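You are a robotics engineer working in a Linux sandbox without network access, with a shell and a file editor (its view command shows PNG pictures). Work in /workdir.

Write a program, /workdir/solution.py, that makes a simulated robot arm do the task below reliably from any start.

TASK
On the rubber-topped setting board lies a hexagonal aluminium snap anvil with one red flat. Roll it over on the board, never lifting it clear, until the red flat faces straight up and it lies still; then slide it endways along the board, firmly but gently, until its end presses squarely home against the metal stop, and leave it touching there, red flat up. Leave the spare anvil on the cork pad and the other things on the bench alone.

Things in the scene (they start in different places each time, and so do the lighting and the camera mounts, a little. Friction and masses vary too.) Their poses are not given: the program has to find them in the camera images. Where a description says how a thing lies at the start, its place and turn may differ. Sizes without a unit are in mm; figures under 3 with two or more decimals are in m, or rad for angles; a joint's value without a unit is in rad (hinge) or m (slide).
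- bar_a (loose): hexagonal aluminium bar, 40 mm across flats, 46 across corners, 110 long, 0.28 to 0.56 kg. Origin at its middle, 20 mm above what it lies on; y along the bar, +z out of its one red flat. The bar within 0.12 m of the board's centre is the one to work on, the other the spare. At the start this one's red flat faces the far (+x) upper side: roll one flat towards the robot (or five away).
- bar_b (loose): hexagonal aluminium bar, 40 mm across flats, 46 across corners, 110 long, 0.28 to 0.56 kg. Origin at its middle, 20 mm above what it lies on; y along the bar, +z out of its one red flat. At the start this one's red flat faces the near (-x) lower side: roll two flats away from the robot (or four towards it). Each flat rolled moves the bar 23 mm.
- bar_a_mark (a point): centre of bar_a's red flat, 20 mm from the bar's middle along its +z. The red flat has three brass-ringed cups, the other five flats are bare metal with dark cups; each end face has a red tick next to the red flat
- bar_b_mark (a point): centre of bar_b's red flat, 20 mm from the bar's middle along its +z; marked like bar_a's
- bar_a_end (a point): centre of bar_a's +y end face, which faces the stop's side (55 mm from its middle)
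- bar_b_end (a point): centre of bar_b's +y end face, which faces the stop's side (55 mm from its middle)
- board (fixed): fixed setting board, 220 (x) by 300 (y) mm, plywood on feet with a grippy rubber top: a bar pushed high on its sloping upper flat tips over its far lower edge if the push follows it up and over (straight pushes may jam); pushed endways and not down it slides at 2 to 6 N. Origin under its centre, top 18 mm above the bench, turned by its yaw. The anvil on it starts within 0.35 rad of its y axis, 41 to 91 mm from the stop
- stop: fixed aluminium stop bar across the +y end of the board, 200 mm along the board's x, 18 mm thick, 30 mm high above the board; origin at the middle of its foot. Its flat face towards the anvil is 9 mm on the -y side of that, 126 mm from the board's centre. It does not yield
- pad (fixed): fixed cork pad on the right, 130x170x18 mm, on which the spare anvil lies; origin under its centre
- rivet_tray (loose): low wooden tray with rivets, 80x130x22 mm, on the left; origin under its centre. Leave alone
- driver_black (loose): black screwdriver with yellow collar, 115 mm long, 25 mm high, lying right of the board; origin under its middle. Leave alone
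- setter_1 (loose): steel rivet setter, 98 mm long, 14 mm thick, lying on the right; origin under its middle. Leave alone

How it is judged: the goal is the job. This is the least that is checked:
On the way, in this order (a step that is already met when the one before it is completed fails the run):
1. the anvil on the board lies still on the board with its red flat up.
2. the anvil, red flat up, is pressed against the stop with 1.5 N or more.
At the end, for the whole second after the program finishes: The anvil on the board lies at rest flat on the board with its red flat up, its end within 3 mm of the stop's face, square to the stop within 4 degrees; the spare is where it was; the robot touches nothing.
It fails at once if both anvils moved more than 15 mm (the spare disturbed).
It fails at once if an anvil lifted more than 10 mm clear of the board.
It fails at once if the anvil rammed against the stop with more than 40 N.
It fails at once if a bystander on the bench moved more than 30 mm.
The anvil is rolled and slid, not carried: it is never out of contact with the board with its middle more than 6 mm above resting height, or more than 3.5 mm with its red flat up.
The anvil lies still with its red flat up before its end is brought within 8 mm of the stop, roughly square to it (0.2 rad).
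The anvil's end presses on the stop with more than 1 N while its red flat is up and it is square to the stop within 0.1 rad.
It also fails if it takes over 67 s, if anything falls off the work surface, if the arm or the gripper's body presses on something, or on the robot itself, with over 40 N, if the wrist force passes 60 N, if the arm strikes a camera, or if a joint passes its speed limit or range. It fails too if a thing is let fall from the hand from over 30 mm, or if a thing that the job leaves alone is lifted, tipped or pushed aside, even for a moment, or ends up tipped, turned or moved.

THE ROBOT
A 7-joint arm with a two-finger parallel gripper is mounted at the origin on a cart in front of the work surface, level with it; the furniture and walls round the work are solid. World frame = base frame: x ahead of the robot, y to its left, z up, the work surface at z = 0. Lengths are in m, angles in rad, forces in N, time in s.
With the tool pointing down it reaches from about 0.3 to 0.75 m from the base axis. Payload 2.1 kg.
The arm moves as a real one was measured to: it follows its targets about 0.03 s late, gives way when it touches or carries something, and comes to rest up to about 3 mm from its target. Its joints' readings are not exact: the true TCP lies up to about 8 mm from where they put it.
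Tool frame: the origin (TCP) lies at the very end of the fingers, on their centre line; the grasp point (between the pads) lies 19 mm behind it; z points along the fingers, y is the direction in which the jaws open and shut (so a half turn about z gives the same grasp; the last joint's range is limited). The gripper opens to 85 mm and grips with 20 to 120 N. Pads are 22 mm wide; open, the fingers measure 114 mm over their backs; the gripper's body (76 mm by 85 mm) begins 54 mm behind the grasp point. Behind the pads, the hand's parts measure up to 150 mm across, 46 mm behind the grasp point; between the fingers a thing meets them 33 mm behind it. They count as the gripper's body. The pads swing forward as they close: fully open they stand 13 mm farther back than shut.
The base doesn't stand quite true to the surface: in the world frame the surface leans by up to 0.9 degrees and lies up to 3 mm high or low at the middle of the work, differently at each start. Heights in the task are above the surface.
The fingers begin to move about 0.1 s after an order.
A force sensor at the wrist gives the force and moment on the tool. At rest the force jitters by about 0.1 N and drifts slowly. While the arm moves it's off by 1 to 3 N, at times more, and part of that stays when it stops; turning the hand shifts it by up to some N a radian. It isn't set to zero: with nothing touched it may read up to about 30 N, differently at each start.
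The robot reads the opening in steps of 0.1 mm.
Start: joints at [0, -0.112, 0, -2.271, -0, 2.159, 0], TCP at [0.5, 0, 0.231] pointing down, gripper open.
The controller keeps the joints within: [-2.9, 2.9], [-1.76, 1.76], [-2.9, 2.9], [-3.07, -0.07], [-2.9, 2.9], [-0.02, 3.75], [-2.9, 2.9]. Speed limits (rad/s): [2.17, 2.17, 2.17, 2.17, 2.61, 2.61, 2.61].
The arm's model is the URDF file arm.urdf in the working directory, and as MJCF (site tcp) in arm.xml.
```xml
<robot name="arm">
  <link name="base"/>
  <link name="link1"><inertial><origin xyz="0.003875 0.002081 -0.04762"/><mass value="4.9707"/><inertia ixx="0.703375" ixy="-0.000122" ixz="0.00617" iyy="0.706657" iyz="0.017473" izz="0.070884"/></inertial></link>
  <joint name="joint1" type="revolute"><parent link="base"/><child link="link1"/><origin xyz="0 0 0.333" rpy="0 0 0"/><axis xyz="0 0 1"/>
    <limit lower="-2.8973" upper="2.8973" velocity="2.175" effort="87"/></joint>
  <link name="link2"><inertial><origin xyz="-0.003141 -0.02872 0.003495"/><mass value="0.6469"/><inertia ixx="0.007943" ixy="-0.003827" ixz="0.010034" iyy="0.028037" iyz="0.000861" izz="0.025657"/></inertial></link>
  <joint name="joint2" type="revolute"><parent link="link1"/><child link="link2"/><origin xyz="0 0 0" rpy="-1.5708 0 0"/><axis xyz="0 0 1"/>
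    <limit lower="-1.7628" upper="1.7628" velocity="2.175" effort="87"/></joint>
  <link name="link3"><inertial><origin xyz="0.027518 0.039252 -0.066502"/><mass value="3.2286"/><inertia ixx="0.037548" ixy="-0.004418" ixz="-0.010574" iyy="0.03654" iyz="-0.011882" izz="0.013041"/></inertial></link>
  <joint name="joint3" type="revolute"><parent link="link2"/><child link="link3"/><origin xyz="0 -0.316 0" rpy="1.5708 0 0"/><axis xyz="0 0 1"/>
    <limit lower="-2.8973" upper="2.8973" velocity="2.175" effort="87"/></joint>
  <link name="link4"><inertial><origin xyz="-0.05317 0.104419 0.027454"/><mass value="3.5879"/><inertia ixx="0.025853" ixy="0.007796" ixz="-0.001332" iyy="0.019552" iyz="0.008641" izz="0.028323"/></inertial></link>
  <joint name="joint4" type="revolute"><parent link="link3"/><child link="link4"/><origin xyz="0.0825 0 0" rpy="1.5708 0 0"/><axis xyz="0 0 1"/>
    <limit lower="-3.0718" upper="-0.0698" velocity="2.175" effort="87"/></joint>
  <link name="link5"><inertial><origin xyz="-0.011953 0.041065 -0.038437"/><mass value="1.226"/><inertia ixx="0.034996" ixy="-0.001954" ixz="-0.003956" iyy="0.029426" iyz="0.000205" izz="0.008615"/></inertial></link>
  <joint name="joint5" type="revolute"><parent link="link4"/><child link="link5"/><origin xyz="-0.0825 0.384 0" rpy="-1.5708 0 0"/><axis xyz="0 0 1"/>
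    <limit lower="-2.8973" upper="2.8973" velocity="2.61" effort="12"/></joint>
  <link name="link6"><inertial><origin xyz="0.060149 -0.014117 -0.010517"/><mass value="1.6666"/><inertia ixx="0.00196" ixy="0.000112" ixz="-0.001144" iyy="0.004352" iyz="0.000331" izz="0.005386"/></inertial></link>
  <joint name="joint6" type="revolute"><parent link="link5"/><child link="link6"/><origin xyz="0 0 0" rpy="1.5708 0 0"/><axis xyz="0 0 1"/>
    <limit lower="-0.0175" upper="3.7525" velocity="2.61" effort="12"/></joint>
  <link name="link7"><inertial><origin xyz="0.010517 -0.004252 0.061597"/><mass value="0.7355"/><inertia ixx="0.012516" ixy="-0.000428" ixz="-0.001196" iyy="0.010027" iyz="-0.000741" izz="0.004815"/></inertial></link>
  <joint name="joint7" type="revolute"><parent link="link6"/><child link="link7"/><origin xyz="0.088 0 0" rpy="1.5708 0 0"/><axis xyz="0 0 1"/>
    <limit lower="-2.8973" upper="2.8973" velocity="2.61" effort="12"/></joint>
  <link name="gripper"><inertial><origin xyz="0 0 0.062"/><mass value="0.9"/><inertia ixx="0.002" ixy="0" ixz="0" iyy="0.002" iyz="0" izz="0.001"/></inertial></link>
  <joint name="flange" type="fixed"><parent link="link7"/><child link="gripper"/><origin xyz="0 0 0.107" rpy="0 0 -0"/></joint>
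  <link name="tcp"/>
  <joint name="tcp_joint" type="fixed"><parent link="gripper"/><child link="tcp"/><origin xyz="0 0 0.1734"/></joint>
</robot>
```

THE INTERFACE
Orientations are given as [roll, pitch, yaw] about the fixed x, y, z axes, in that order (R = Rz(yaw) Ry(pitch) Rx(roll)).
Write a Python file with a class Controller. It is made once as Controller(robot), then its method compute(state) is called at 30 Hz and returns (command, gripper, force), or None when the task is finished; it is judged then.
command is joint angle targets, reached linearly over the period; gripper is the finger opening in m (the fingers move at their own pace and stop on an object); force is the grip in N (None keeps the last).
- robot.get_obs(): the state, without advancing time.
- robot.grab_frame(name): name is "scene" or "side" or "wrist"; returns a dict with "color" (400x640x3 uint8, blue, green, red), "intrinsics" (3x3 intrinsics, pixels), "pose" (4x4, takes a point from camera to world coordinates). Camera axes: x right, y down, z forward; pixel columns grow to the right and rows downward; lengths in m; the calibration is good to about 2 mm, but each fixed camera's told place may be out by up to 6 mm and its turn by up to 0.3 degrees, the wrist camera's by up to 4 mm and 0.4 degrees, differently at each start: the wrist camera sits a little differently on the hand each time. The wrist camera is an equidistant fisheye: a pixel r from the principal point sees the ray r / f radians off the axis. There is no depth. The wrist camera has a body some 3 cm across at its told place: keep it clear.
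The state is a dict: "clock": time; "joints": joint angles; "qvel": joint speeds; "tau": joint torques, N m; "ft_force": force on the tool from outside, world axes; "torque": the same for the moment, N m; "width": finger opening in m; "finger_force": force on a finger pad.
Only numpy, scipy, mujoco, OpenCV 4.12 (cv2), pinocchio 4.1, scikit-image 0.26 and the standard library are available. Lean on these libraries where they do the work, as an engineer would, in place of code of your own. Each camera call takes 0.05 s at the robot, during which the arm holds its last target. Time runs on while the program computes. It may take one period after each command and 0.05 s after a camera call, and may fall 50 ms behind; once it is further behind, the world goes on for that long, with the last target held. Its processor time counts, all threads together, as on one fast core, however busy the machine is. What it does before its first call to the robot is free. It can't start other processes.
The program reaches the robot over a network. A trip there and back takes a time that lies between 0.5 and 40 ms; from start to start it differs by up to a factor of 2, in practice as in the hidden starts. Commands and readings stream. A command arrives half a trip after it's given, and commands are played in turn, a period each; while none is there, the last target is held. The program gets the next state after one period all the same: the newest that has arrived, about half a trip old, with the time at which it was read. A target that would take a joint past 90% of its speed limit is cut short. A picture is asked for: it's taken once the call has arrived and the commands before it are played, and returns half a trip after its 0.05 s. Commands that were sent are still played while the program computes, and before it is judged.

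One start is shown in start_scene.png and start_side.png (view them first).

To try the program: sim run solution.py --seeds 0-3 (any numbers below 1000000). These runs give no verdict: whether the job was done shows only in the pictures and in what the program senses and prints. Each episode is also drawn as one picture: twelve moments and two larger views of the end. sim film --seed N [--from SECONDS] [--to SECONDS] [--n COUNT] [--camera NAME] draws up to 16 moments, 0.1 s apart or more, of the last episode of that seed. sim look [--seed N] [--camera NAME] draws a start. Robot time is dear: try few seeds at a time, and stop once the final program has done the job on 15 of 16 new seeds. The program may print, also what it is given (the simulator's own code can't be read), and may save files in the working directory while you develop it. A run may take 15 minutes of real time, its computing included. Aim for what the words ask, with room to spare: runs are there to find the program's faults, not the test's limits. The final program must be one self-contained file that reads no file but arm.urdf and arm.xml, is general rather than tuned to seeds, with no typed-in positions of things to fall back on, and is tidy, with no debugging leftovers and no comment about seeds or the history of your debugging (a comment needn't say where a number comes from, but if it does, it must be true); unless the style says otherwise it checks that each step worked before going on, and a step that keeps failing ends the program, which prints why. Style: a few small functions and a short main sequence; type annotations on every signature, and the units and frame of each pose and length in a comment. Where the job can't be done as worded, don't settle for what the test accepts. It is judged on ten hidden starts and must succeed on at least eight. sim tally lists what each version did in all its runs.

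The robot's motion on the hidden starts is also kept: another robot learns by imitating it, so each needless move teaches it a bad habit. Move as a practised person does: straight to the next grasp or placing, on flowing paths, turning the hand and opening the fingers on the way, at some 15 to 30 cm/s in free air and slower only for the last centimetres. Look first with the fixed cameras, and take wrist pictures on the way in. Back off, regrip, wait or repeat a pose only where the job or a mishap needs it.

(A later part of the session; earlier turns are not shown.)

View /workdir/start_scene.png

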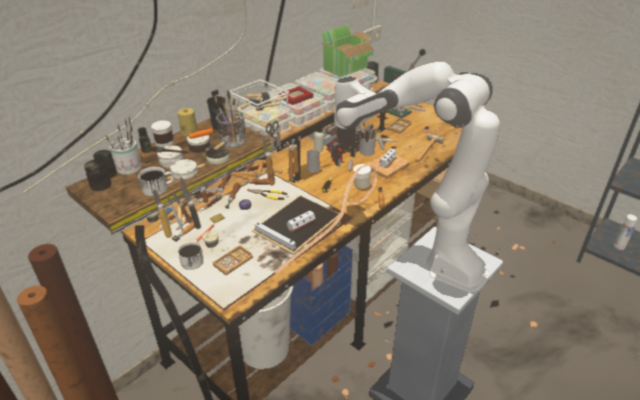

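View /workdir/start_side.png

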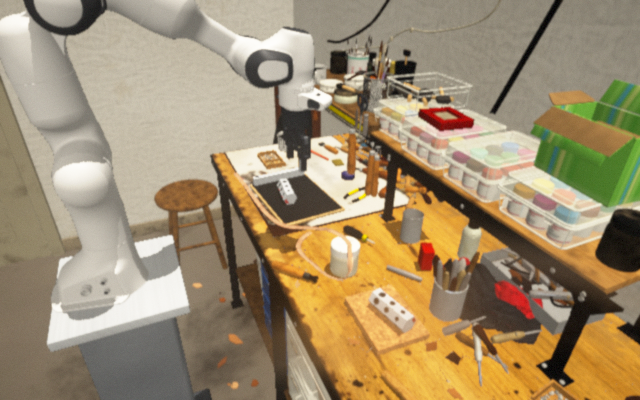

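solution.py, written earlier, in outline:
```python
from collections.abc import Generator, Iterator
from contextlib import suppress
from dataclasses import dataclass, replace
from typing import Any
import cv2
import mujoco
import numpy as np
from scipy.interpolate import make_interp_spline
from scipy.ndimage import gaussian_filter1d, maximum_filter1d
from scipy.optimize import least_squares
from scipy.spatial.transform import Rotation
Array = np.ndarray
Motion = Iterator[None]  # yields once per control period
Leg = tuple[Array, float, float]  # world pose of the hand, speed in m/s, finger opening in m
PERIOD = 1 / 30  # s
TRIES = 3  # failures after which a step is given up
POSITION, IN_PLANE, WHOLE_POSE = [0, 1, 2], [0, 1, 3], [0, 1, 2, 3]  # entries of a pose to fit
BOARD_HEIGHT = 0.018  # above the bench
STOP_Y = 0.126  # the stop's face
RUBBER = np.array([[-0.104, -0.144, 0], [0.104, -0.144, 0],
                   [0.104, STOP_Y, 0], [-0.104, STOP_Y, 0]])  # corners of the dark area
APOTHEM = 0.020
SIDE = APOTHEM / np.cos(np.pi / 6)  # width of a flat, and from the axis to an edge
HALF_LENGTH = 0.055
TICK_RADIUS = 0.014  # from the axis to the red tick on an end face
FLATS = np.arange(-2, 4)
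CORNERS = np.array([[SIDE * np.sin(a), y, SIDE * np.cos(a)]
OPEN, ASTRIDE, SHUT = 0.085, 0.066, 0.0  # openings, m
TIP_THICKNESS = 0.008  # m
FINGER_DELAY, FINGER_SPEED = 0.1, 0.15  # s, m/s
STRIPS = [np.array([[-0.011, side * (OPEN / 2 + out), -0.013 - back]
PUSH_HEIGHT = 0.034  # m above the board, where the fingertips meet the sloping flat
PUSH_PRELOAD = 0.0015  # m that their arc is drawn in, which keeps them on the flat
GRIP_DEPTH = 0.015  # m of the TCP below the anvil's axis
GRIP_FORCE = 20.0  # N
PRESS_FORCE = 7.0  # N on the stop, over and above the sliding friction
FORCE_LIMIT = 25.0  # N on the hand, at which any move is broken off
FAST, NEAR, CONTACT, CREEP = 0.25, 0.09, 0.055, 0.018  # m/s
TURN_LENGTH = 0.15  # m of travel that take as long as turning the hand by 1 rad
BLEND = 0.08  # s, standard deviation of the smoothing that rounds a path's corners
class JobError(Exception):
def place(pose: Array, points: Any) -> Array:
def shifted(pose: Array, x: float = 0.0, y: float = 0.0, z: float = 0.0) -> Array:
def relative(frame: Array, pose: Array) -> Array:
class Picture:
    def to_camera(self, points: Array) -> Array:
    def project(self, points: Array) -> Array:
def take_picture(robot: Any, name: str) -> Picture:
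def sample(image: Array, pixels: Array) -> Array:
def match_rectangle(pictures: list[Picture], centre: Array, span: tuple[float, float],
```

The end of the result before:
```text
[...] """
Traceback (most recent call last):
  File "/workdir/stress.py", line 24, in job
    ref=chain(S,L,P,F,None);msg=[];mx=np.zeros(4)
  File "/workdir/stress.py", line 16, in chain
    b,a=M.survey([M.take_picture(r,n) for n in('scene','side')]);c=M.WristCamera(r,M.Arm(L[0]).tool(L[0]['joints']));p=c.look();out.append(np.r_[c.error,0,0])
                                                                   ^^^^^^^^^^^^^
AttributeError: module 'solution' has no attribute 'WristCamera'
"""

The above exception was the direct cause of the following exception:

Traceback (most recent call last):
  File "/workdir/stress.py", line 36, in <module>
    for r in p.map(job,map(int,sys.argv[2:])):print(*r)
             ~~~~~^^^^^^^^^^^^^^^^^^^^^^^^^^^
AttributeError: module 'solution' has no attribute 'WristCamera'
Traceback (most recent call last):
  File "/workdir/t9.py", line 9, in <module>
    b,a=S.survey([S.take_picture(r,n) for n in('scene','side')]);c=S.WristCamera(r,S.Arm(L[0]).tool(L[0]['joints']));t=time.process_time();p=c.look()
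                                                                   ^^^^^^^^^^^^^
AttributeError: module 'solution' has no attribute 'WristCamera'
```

```bash
cd /workdir; cat > stress.py <<'E'
import pickle,sys,numpy as np,cv2
from multiprocessing import Pool
import solution as S
cv2.setNumThreads(1);u=np.array([1e3,1e3,1e3,57.3])
def spoil(im,rng):
    x=im.astype(np.float32)*rng.uniform(.7,1.5)
    x=x+rng.uniform(0,.35)*cv2.GaussianBlur(np.maximum(x-120,0)*1.8,(0,0),rng.uniform(10,30))+rng.uniform(0,20)+rng.normal(0,2,x.shape)
    return np.clip(x,0,255).astype(np.uint8)
class R:
    def __init__(s,d):s.d=list(d)
    def grab_frame(s,n):return s.d.pop(0)
def chain(L,P,F,rng):
    r=R(P if rng is None else [dict(p,color=spoil(p['color'],rng)) for p in P]);out=[]
    try:
        c=S.Scene(r,S.Arm(L[0]).tool(L[0]['joints']));c.update();out+=[np.r_[c.mount_error,0,0],np.r_[c.anvil,c.red],np.r_[c.board,0]]
        for f in F[5::2]:
            c.anvil[[0,1,3]]=(f[4]+(0 if rng is None else rng.uniform(-1,1,4)*[.01,.008,0,.05]))[[0,1,3]];c.update();out.append(np.r_[c.anvil,c.red])
    except S.JobError as e: out.append(str(e))
    return out
def job(k):
    L,P,F=pickle.load(open(f'data/run_{k}.pkl','rb'));rng=np.random.default_rng(k)
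    ref=chain(L,P,F,None);msg=[];mx=np.zeros(4)
    if isinstance(ref[-1],str):return k,'clean fails',ref[-1],len(ref)
    for i in range(12):
        for j,(a,b) in enumerate(zip(chain(L,P,F,rng),ref)):
            if isinstance(a,str):msg.append(f'{j}:'+a[-24:]);break
            d=abs(a-b)[:4]*u
            if (d>[1.5,2,1.5,.8]).any() or a[4]!=b[4]:msg.append(f'{j}:WRONG {d.round(1)} {a[4]-b[4]}');break
            mx=np.maximum(mx,d)
    return k,(abs(ref[1][:4]-F[2][4])*u).max().round(1),[int(r[4]) for r in ref[1:2]+ref[3:]],mx.round(1),msg
with Pool(4) as p:
    for r in p.map(job,map(int,sys.argv[1:])):print(*r)
E
python stress.py $(seq 2 17)
```

```text
2 0.3 [-2, -1] [0.2 0.2 0.6 0. ] []
3 0.3 [-2, -1] [0.2 0.2 0.7 0.1] []
4 0.2 [-2, -1] [0.1 0.2 0.7 0.1] []
5 0.1 [1, 0, 0] [0.1 0.2 0.3 0.1] []
6 0.2 [-2, -1, 0, 0] [0.2 0.2 0.6 0.5] []
7 0.3 [-2, -1, 0, 0] [0.2 0.1 1.  0.3] []
8 0.3 [-2, -1, 0, 0] [0.1 0.1 0.9 0.2] ['3:tline cannot be made out']
9 0.4 [-2, -1, 0, 0] [0.3 0.2 0.7 0.5] []
10 0.2 [1, 0, 0] [0.5 0.1 0.3 0.8] []
11 0.1 [-2, -1] [0.2 0.1 0.5 0. ] []
12 0.2 [1, 0, 0] [0.  0.1 0.4 0. ] []
13 0.2 [-2, -1, 0, 0] [0.1 0.1 0.4 0.1] []
14 clean fails the anvil's outline cannot be made out 5
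15 0.0 [-2, -1, 0, 0] [0.3 1.6 0.6 0.1] []
16 clean fails the anvil's outline cannot be made out 4
17 clean fails the anvil's outline cannot be made out 5
```

```bash
cd /workdir; sed -i 's/F\[5::2\]/F[4::2]/' stress.py; python stress.py 14 15 16 17
```

```text
14 0.0 [-2, -1, 0, 0] [0.1 0.1 0.5 0.1] []
15 0.0 [-2, -1, 0, 0] [0.1 0.1 0.6 0.1] []
16 0.0 [1, 0, 0] [0.1 0.1 0.3 0.1] []
17 0.0 [-2, -1, 0, 0] [0.2 0.1 0.6 0.1] ['0:tline cannot be made out']
```

```bash
cd /workdir; sim run solution.py --seeds 500-507 | tee final1.txt
```

```text
seed 500: ran (13.17 s, 0.14 s of it while the program computed)
  peaks (forces smoothed over 0.04 s; joint_speed as a share of its limit): {'wrist_N': 13.77, 'joint_speed': 0.44}
  printed:
    Pressed home with 7.5 N over 5.1 N of friction.
    Red flat up: True; gap -1.5 mm; 0.2 degrees off square.
seed 501: ran (11.18 s, 0.21 s of it while the program computed)
  peaks (forces smoothed over 0.04 s; joint_speed as a share of its limit): {'wrist_N': 12.41, 'joint_speed': 0.33}
  printed:
    Pressed home with 7.7 N over 4.6 N of friction.
    Red flat up: True; gap 0.5 mm; 0.2 degrees off square.
seed 502: ran (12.95 s, 0.14 s of it while the program computed)
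  peaks (forces smoothed over 0.04 s; joint_speed as a share of its limit): {'wrist_N': 15.51, 'joint_speed': 0.52}
  printed:
    Pressed home with 7.1 N over 7.3 N of friction.
    Red flat up: True; gap -0.6 mm; 0.2 degrees off square.
seed 503: ran (11.05 s, 0.14 s of it while the program computed)
  peaks (forces smoothed over 0.04 s; joint_speed as a share of its limit): {'wrist_N': 14.92, 'joint_speed': 0.44}
  printed:
    Pressed home with 7.4 N over 6.4 N of friction.
    Red flat up: True; gap -0.1 mm; 0.1 degrees off square.
seed 504: ran (12.54 s, 0.14 s of it while the program computed)
  peaks (forces smoothed over 0.04 s; joint_speed as a share of its limit): {'wrist_N': 12.02, 'joint_speed': 0.5}
  printed:
    Pressed home with 7.0 N over 3.8 N of friction.
    Red flat up: True; gap -0.7 mm; 0.2 degrees off square.
seed 505: ran (13.04 s, 0.14 s of it while the program computed)
  peaks (forces smoothed over 0.04 s; joint_speed as a share of its limit): {'wrist_N': 12.75, 'joint_speed': 0.43}
  printed:
    Pressed home with 7.2 N over 5.2 N of friction.
    Red flat up: True; gap -1.1 mm; -0.0 degrees off square.
seed 506: ran (12.98 s, 0.15 s of it while the program computed)
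  peaks (forces smoothed over 0.04 s; joint_speed as a share of its limit): {'wrist_N': 12.26, 'joint_speed': 0.43}
  printed:
    Pressed home with 7.2 N over 4.2 N of friction.
    Red flat up: True; gap -0.8 mm; 0.1 degrees off square.
seed 507: ran (11.42 s, 0.15 s of it while the program computed)
  peaks (forces smoothed over 0.04 s; joint_speed as a share of its limit): {'wrist_N': 12.07, 'joint_speed': 0.52}
  printed:
    Pressed home with 7.4 N over 4.4 N of friction.
    Red flat up: True; gap -0.8 mm; 0.1 degrees off square.
seed 500 drawn, picture: /workdir/pics/film_37_500.png
seed 501 drawn, picture: /workdir/pics/film_37_501.png
seed 502 drawn, picture: /workdir/pics/film_37_502.png
seed 503 drawn, picture: /workdir/pics/film_37_503.png
seed 504 drawn, picture: /workdir/pics/film_37_504.png
seed 505 drawn, picture: /workdir/pics/film_37_505.png
seed 506 drawn, picture: /workdir/pics/film_37_506.png
seed 507 drawn, picture: /workdir/pics/film_37_507.png
8 run
```

```bash
cd /workdir; sim run solution.py --seeds 508-515 | tee final2.txt; python - <<'E'
import cv2,numpy as np,re
fs=re.findall(r'picture: (\S+)',open('final1.txt').read()+open('final2.txt').read())
for n,part in enumerate((fs[:8],fs[8:])):
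    ims=[]
    for f in part:
        im=cv2.imread(f)[675:];im=np.hstack([im[:,150:500],im[:,750:1200]]);cv2.putText(im,f[-7:-4],(5,30),0,1,(0,200,0),2);ims.append(im)
    cv2.imwrite(f'pics/end{n}.png',np.vstack([np.hstack(ims[i:i+2]) for i in range(0,8,2)]))
E
sim film --seed 502 --from 2.8 --to 4.3 --n 16 --camera side
```

View /workdir/pics/end0.png

View /workdir/pics/end1.png

```text
seed 508: ran (13.22 s, 0.15 s of it while the program computed)
  peaks (forces smoothed over 0.04 s; joint_speed as a share of its limit): {'wrist_N': 14.24, 'joint_speed': 0.52}
  printed:
    Pressed home with 7.4 N over 6.0 N of friction.
    Red flat up: True; gap -0.7 mm; 0.2 degrees off square.
seed 509: ran (11.12 s, 0.11 s of it while the program computed)
  peaks (forces smoothed over 0.04 s; joint_speed as a share of its limit): {'wrist_N': 16.13, 'joint_speed': 0.32}
  printed:
    Pressed home with 7.6 N over 6.7 N of friction.
    Red flat up: True; gap 0.6 mm; -0.1 degrees off square.
seed 510: ran (11.12 s, 0.07 s of it while the program computed)
  peaks (forces smoothed over 0.04 s; joint_speed as a share of its limit): {'wrist_N': 13.35, 'joint_speed': 0.5}
  printed:
    Pressed home with 7.6 N over 4.1 N of friction.
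    Red flat up: True; gap -0.5 mm; 0.3 degrees off square.
seed 511: ran (11.2 s, 0.13 s of it while the program computed)
  peaks (forces smoothed over 0.04 s; joint_speed as a share of its limit): {'wrist_N': 14.23, 'joint_speed': 0.52}
  printed:
    Pressed home with 7.4 N over 6.2 N of friction.
    Red flat up: True; gap -0.4 mm; 0.3 degrees off square.
seed 512: ran (12.88 s, 0.11 s of it while the program computed)
  peaks (forces smoothed over 0.04 s; joint_speed as a share of its limit): {'wrist_N': 12.17, 'joint_speed': 0.34}
  printed:
    Pressed home with 7.5 N over 3.7 N of friction.
    Red flat up: True; gap -0.4 mm; 0.0 degrees off square.
seed 513: ran (11.3 s, 0.17 s of it while the program computed)
  peaks (forces smoothed over 0.04 s; joint_speed as a share of its limit): {'wrist_N': 14.06, 'joint_speed': 0.29}
  printed:
    Pressed home with 7.2 N over 5.3 N of friction.
    Red flat up: True; gap -0.3 mm; -0.0 degrees off square.
seed 514: ran (10.97 s, 0.27 s of it while the program computed)
  peaks (forces smoothed over 0.04 s; joint_speed as a share of its limit): {'wrist_N': 11.81, 'joint_speed': 0.5}
  printed:
    Pressed home with 7.5 N over 3.4 N of friction.
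    Red flat up: True; gap -0.8 mm; 0.1 degrees off square.
seed 515: ran (13.02 s, 0.23 s of it while the program computed)
  peaks (forces smoothed over 0.04 s; joint_speed as a share of its limit): {'wrist_N': 12.97, 'joint_speed': 0.49}
  printed:
    Pressed home with 7.0 N over 4.8 N of friction.
    Red flat up: True; gap -0.4 mm; 0.0 degrees off square.
seed 508 drawn, picture: /workdir/pics/film_45_508.png
seed 509 drawn, picture: /workdir/pics/film_45_509.png
seed 510 drawn, picture: /workdir/pics/film_45_510.png
seed 511 drawn, picture: /workdir/pics/film_45_511.png
seed 512 drawn, picture: /workdir/pics/film_45_512.png
seed 513 drawn, picture: /workdir/pics/film_45_513.png
seed 514 drawn, picture: /workdir/pics/film_45_514.png
seed 515 drawn, picture: /workdir/pics/film_45_515.png
8 run
picture: /workdir/pics/part_2_502.png
```

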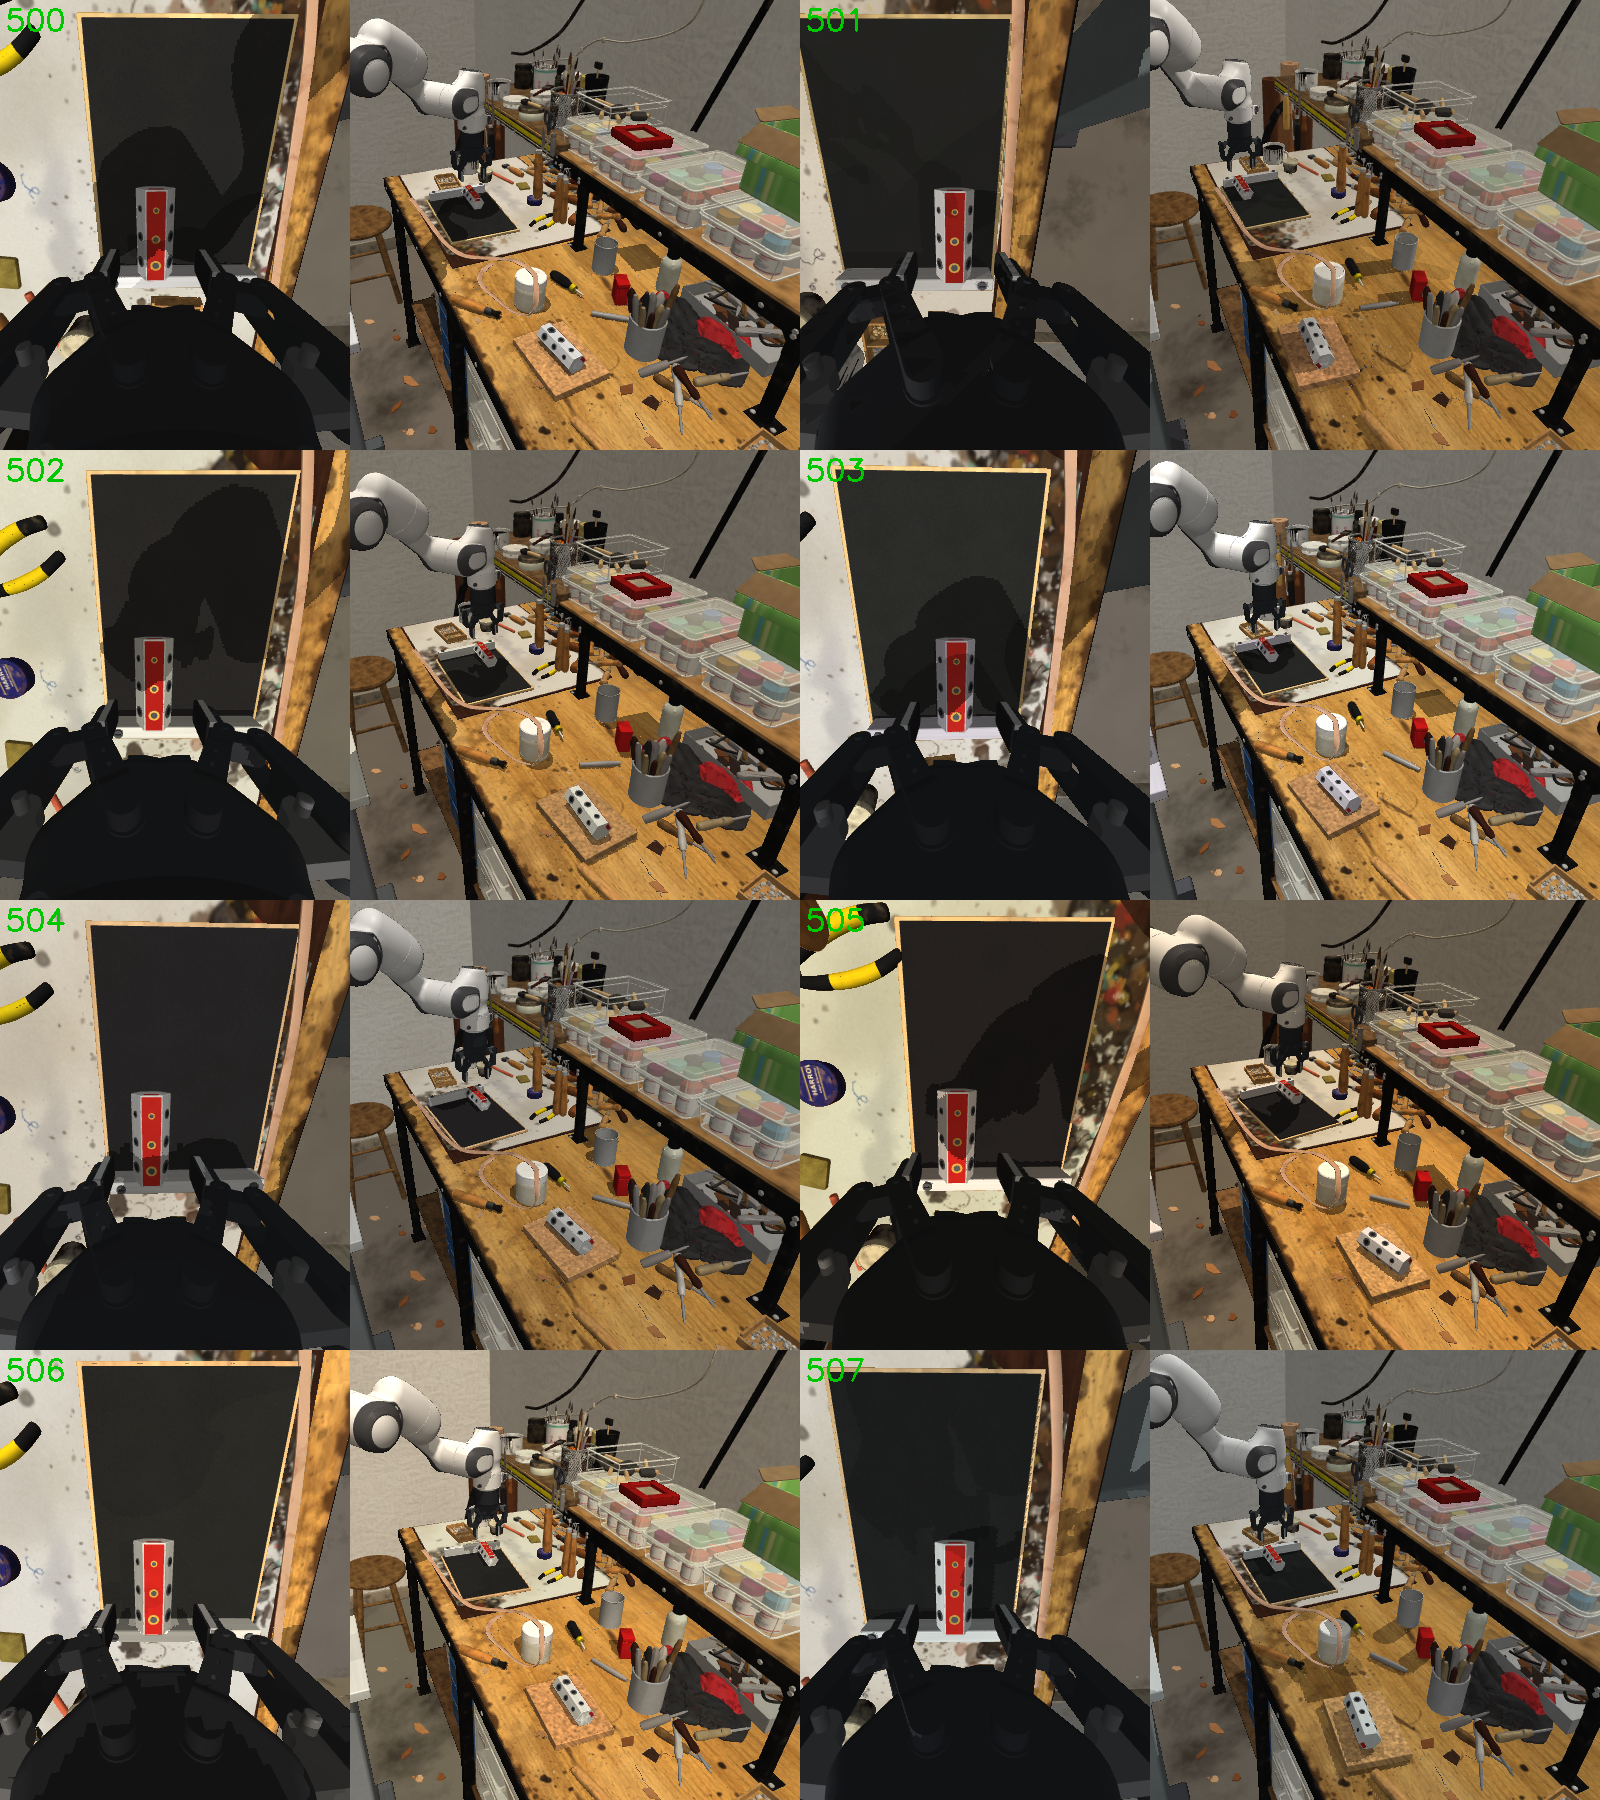

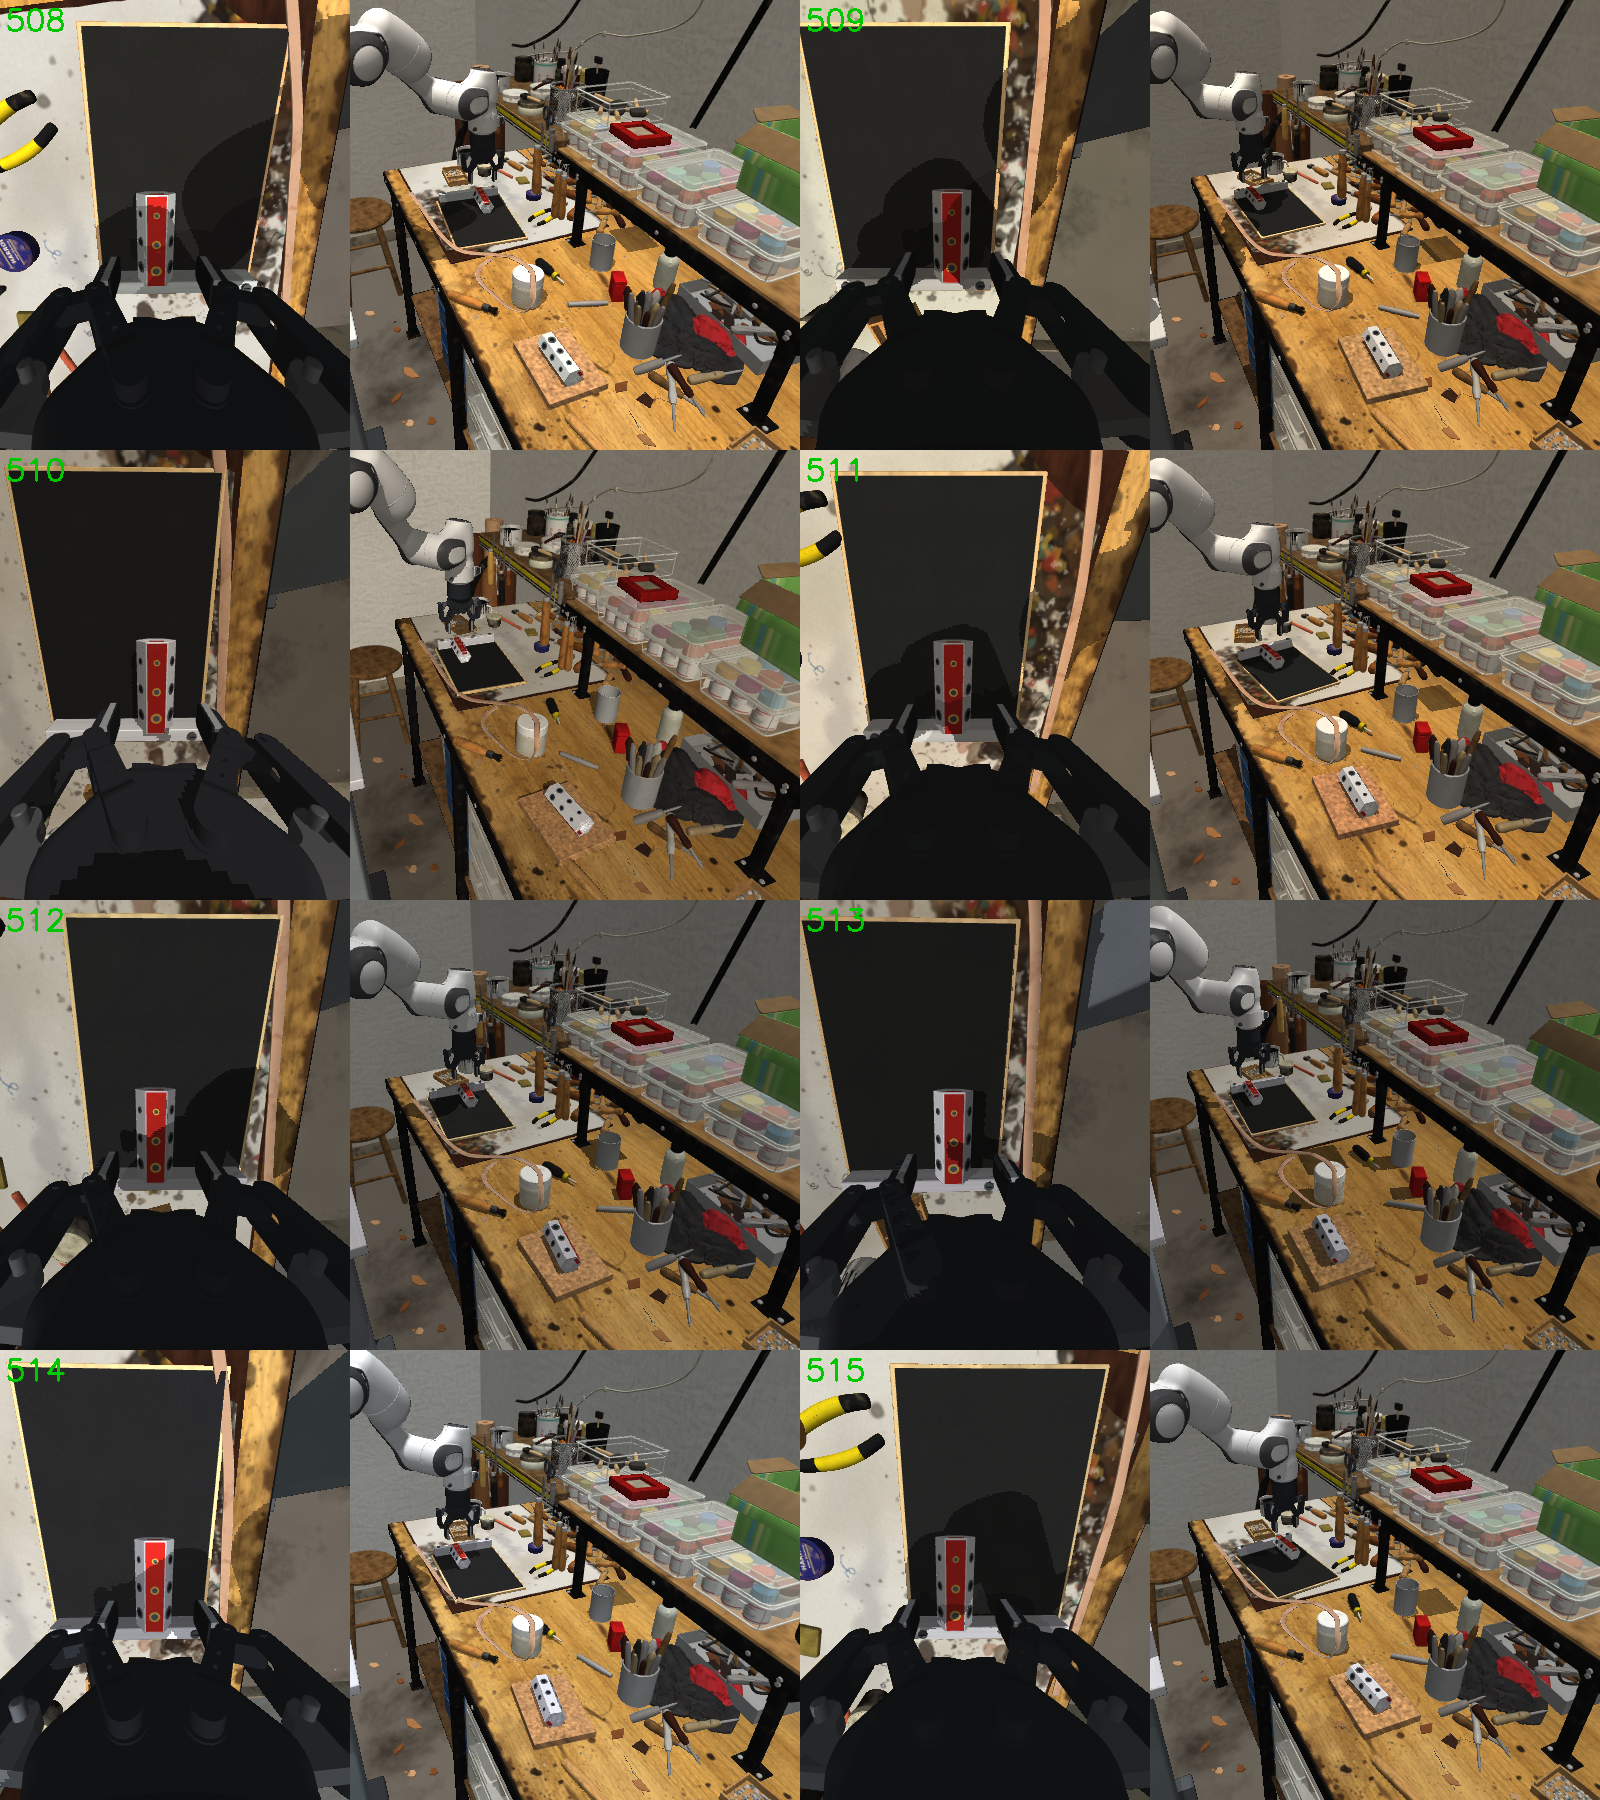

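```bash
cd /workdir; python - <<'E'
import pickle,numpy as np
for k in [5,6,7,8,9,10,12,13,14,15,16,17]:
    L,P,F=pickle.load(open(f'data/run_{k}.pkl','rb'))
    s=[l for l in L if l['tag']==['slide_home']][4:];fz=np.array([l['f'][2] for l in s]);z=np.array([l['hand'][2] for l in s])*1e3
    r=[l for l in L if l['tag']==['roll']];t=[l for l in L if l['tag']==['take_hold']]
    print(k,'slide Fz min/mean %.1f %.1f'%(fz.min(),fz.mean()),'dz %.1f %.1f'%((z-z[0]).min(),(z-z[0]).max()),'roll max F %.1f'%max(np.linalg.norm(l['f']) for l in r[1:]),'max hand x %.3f'%max(l['hand'][0] for l in L))
E
sim tally; mkdir -p scratch; mv t[0-9]*.py v*.py lib*.py base0.py p0.py probe.py ed*.py dev.py fault.py wrap.py show.py sheet.py stress.py rollsim.py looks.txt final?.txt data scratch/; rm -rf __pycache__; ls; grep -n -i "seed\|debug\|pickle" solution.py
```

View /workdir/pics/part_2_502.png

```text
5 slide Fz min/mean -0.2 2.3 dz -0.0 0.2 roll max F 6.5 max hand x 0.614
6 slide Fz min/mean -0.5 2.0 dz -0.0 0.4 roll max F 7.9 max hand x 0.631
7 slide Fz min/mean -0.4 2.8 dz -0.0 0.6 roll max F 7.6 max hand x 0.625
8 slide Fz min/mean 0.3 3.3 dz 0.0 0.8 roll max F 5.4 max hand x 0.624
9 slide Fz min/mean -0.6 2.6 dz 0.0 0.5 roll max F 16.4 max hand x 0.628
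10 slide Fz min/mean -0.8 3.1 dz 0.0 0.9 roll max F 4.9 max hand x 0.603
12 slide Fz min/mean -0.3 2.7 dz -0.0 0.3 roll max F 6.5 max hand x 0.584
13 slide Fz min/mean -0.1 2.1 dz -0.0 0.1 roll max F 5.3 max hand x 0.594
14 slide Fz min/mean 0.1 2.0 dz -0.3 0.0 roll max F 7.9 max hand x 0.666
15 slide Fz min/mean 0.6 3.1 dz -0.0 0.3 roll max F 7.1 max hand x 0.610
16 slide Fz min/mean -0.1 2.9 dz 0.0 0.6 roll max F 5.0 max hand x 0.629
17 slide Fz min/mean -0.5 1.3 dz -0.2 0.0 roll max F 6.0 max hand x 0.578
version 1, probe.py: 8 runs, on seeds 0-7; peak wrist force 0 N, highest fall 0 mm, largest shift of a thing to be left alone 0 mm
version 2, probe.py: 2 runs, on seeds 3-4; peak wrist force 12 N, highest fall 0 mm, largest shift of a thing to be left alone 0 mm
version 3, dev.py: 2 runs, on seeds 3-4; peak wrist force 11 N, highest fall 0 mm, largest shift of a thing to be left alone 0 mm
version 4, dev.py: 4 runs, on seeds 0-3; peak wrist force 13 N, highest fall 0 mm, largest shift of a thing to be left alone 0 mm
version 5, dev.py: 8 runs, on seeds 0,2,5-10; peak wrist force 15 N, highest fall 0 mm, largest shift of a thing to be left alone 0 mm
version 6, dev.py: 4 runs, on seeds 9,21,31,34; peak wrist force 15 N, highest fall 0 mm, largest shift of a thing to be left alone 0 mm
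version 7, fault.py: 1 runs, on seeds 33; peak wrist force 14 N, highest fall 0 mm, largest shift of a thing to be left alone 0 mm
version 8, solution.py as it stands: 16 runs, on seeds 500-515; peak wrist force 16 N, highest fall 0 mm, largest shift of a thing to be left alone 0 mm
arm.urdf
arm.xml
pics
scratch
solution.py
start_scene.png
start_side.png
```

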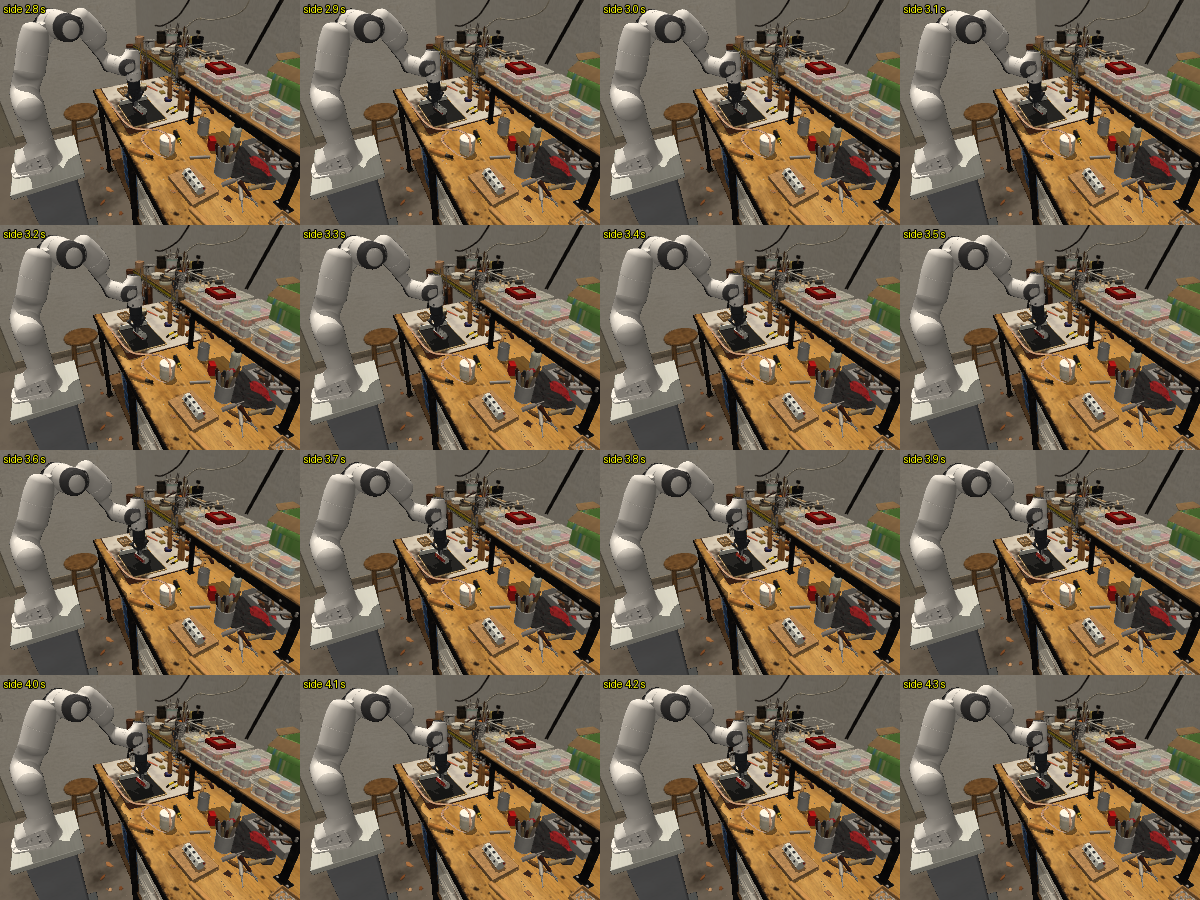

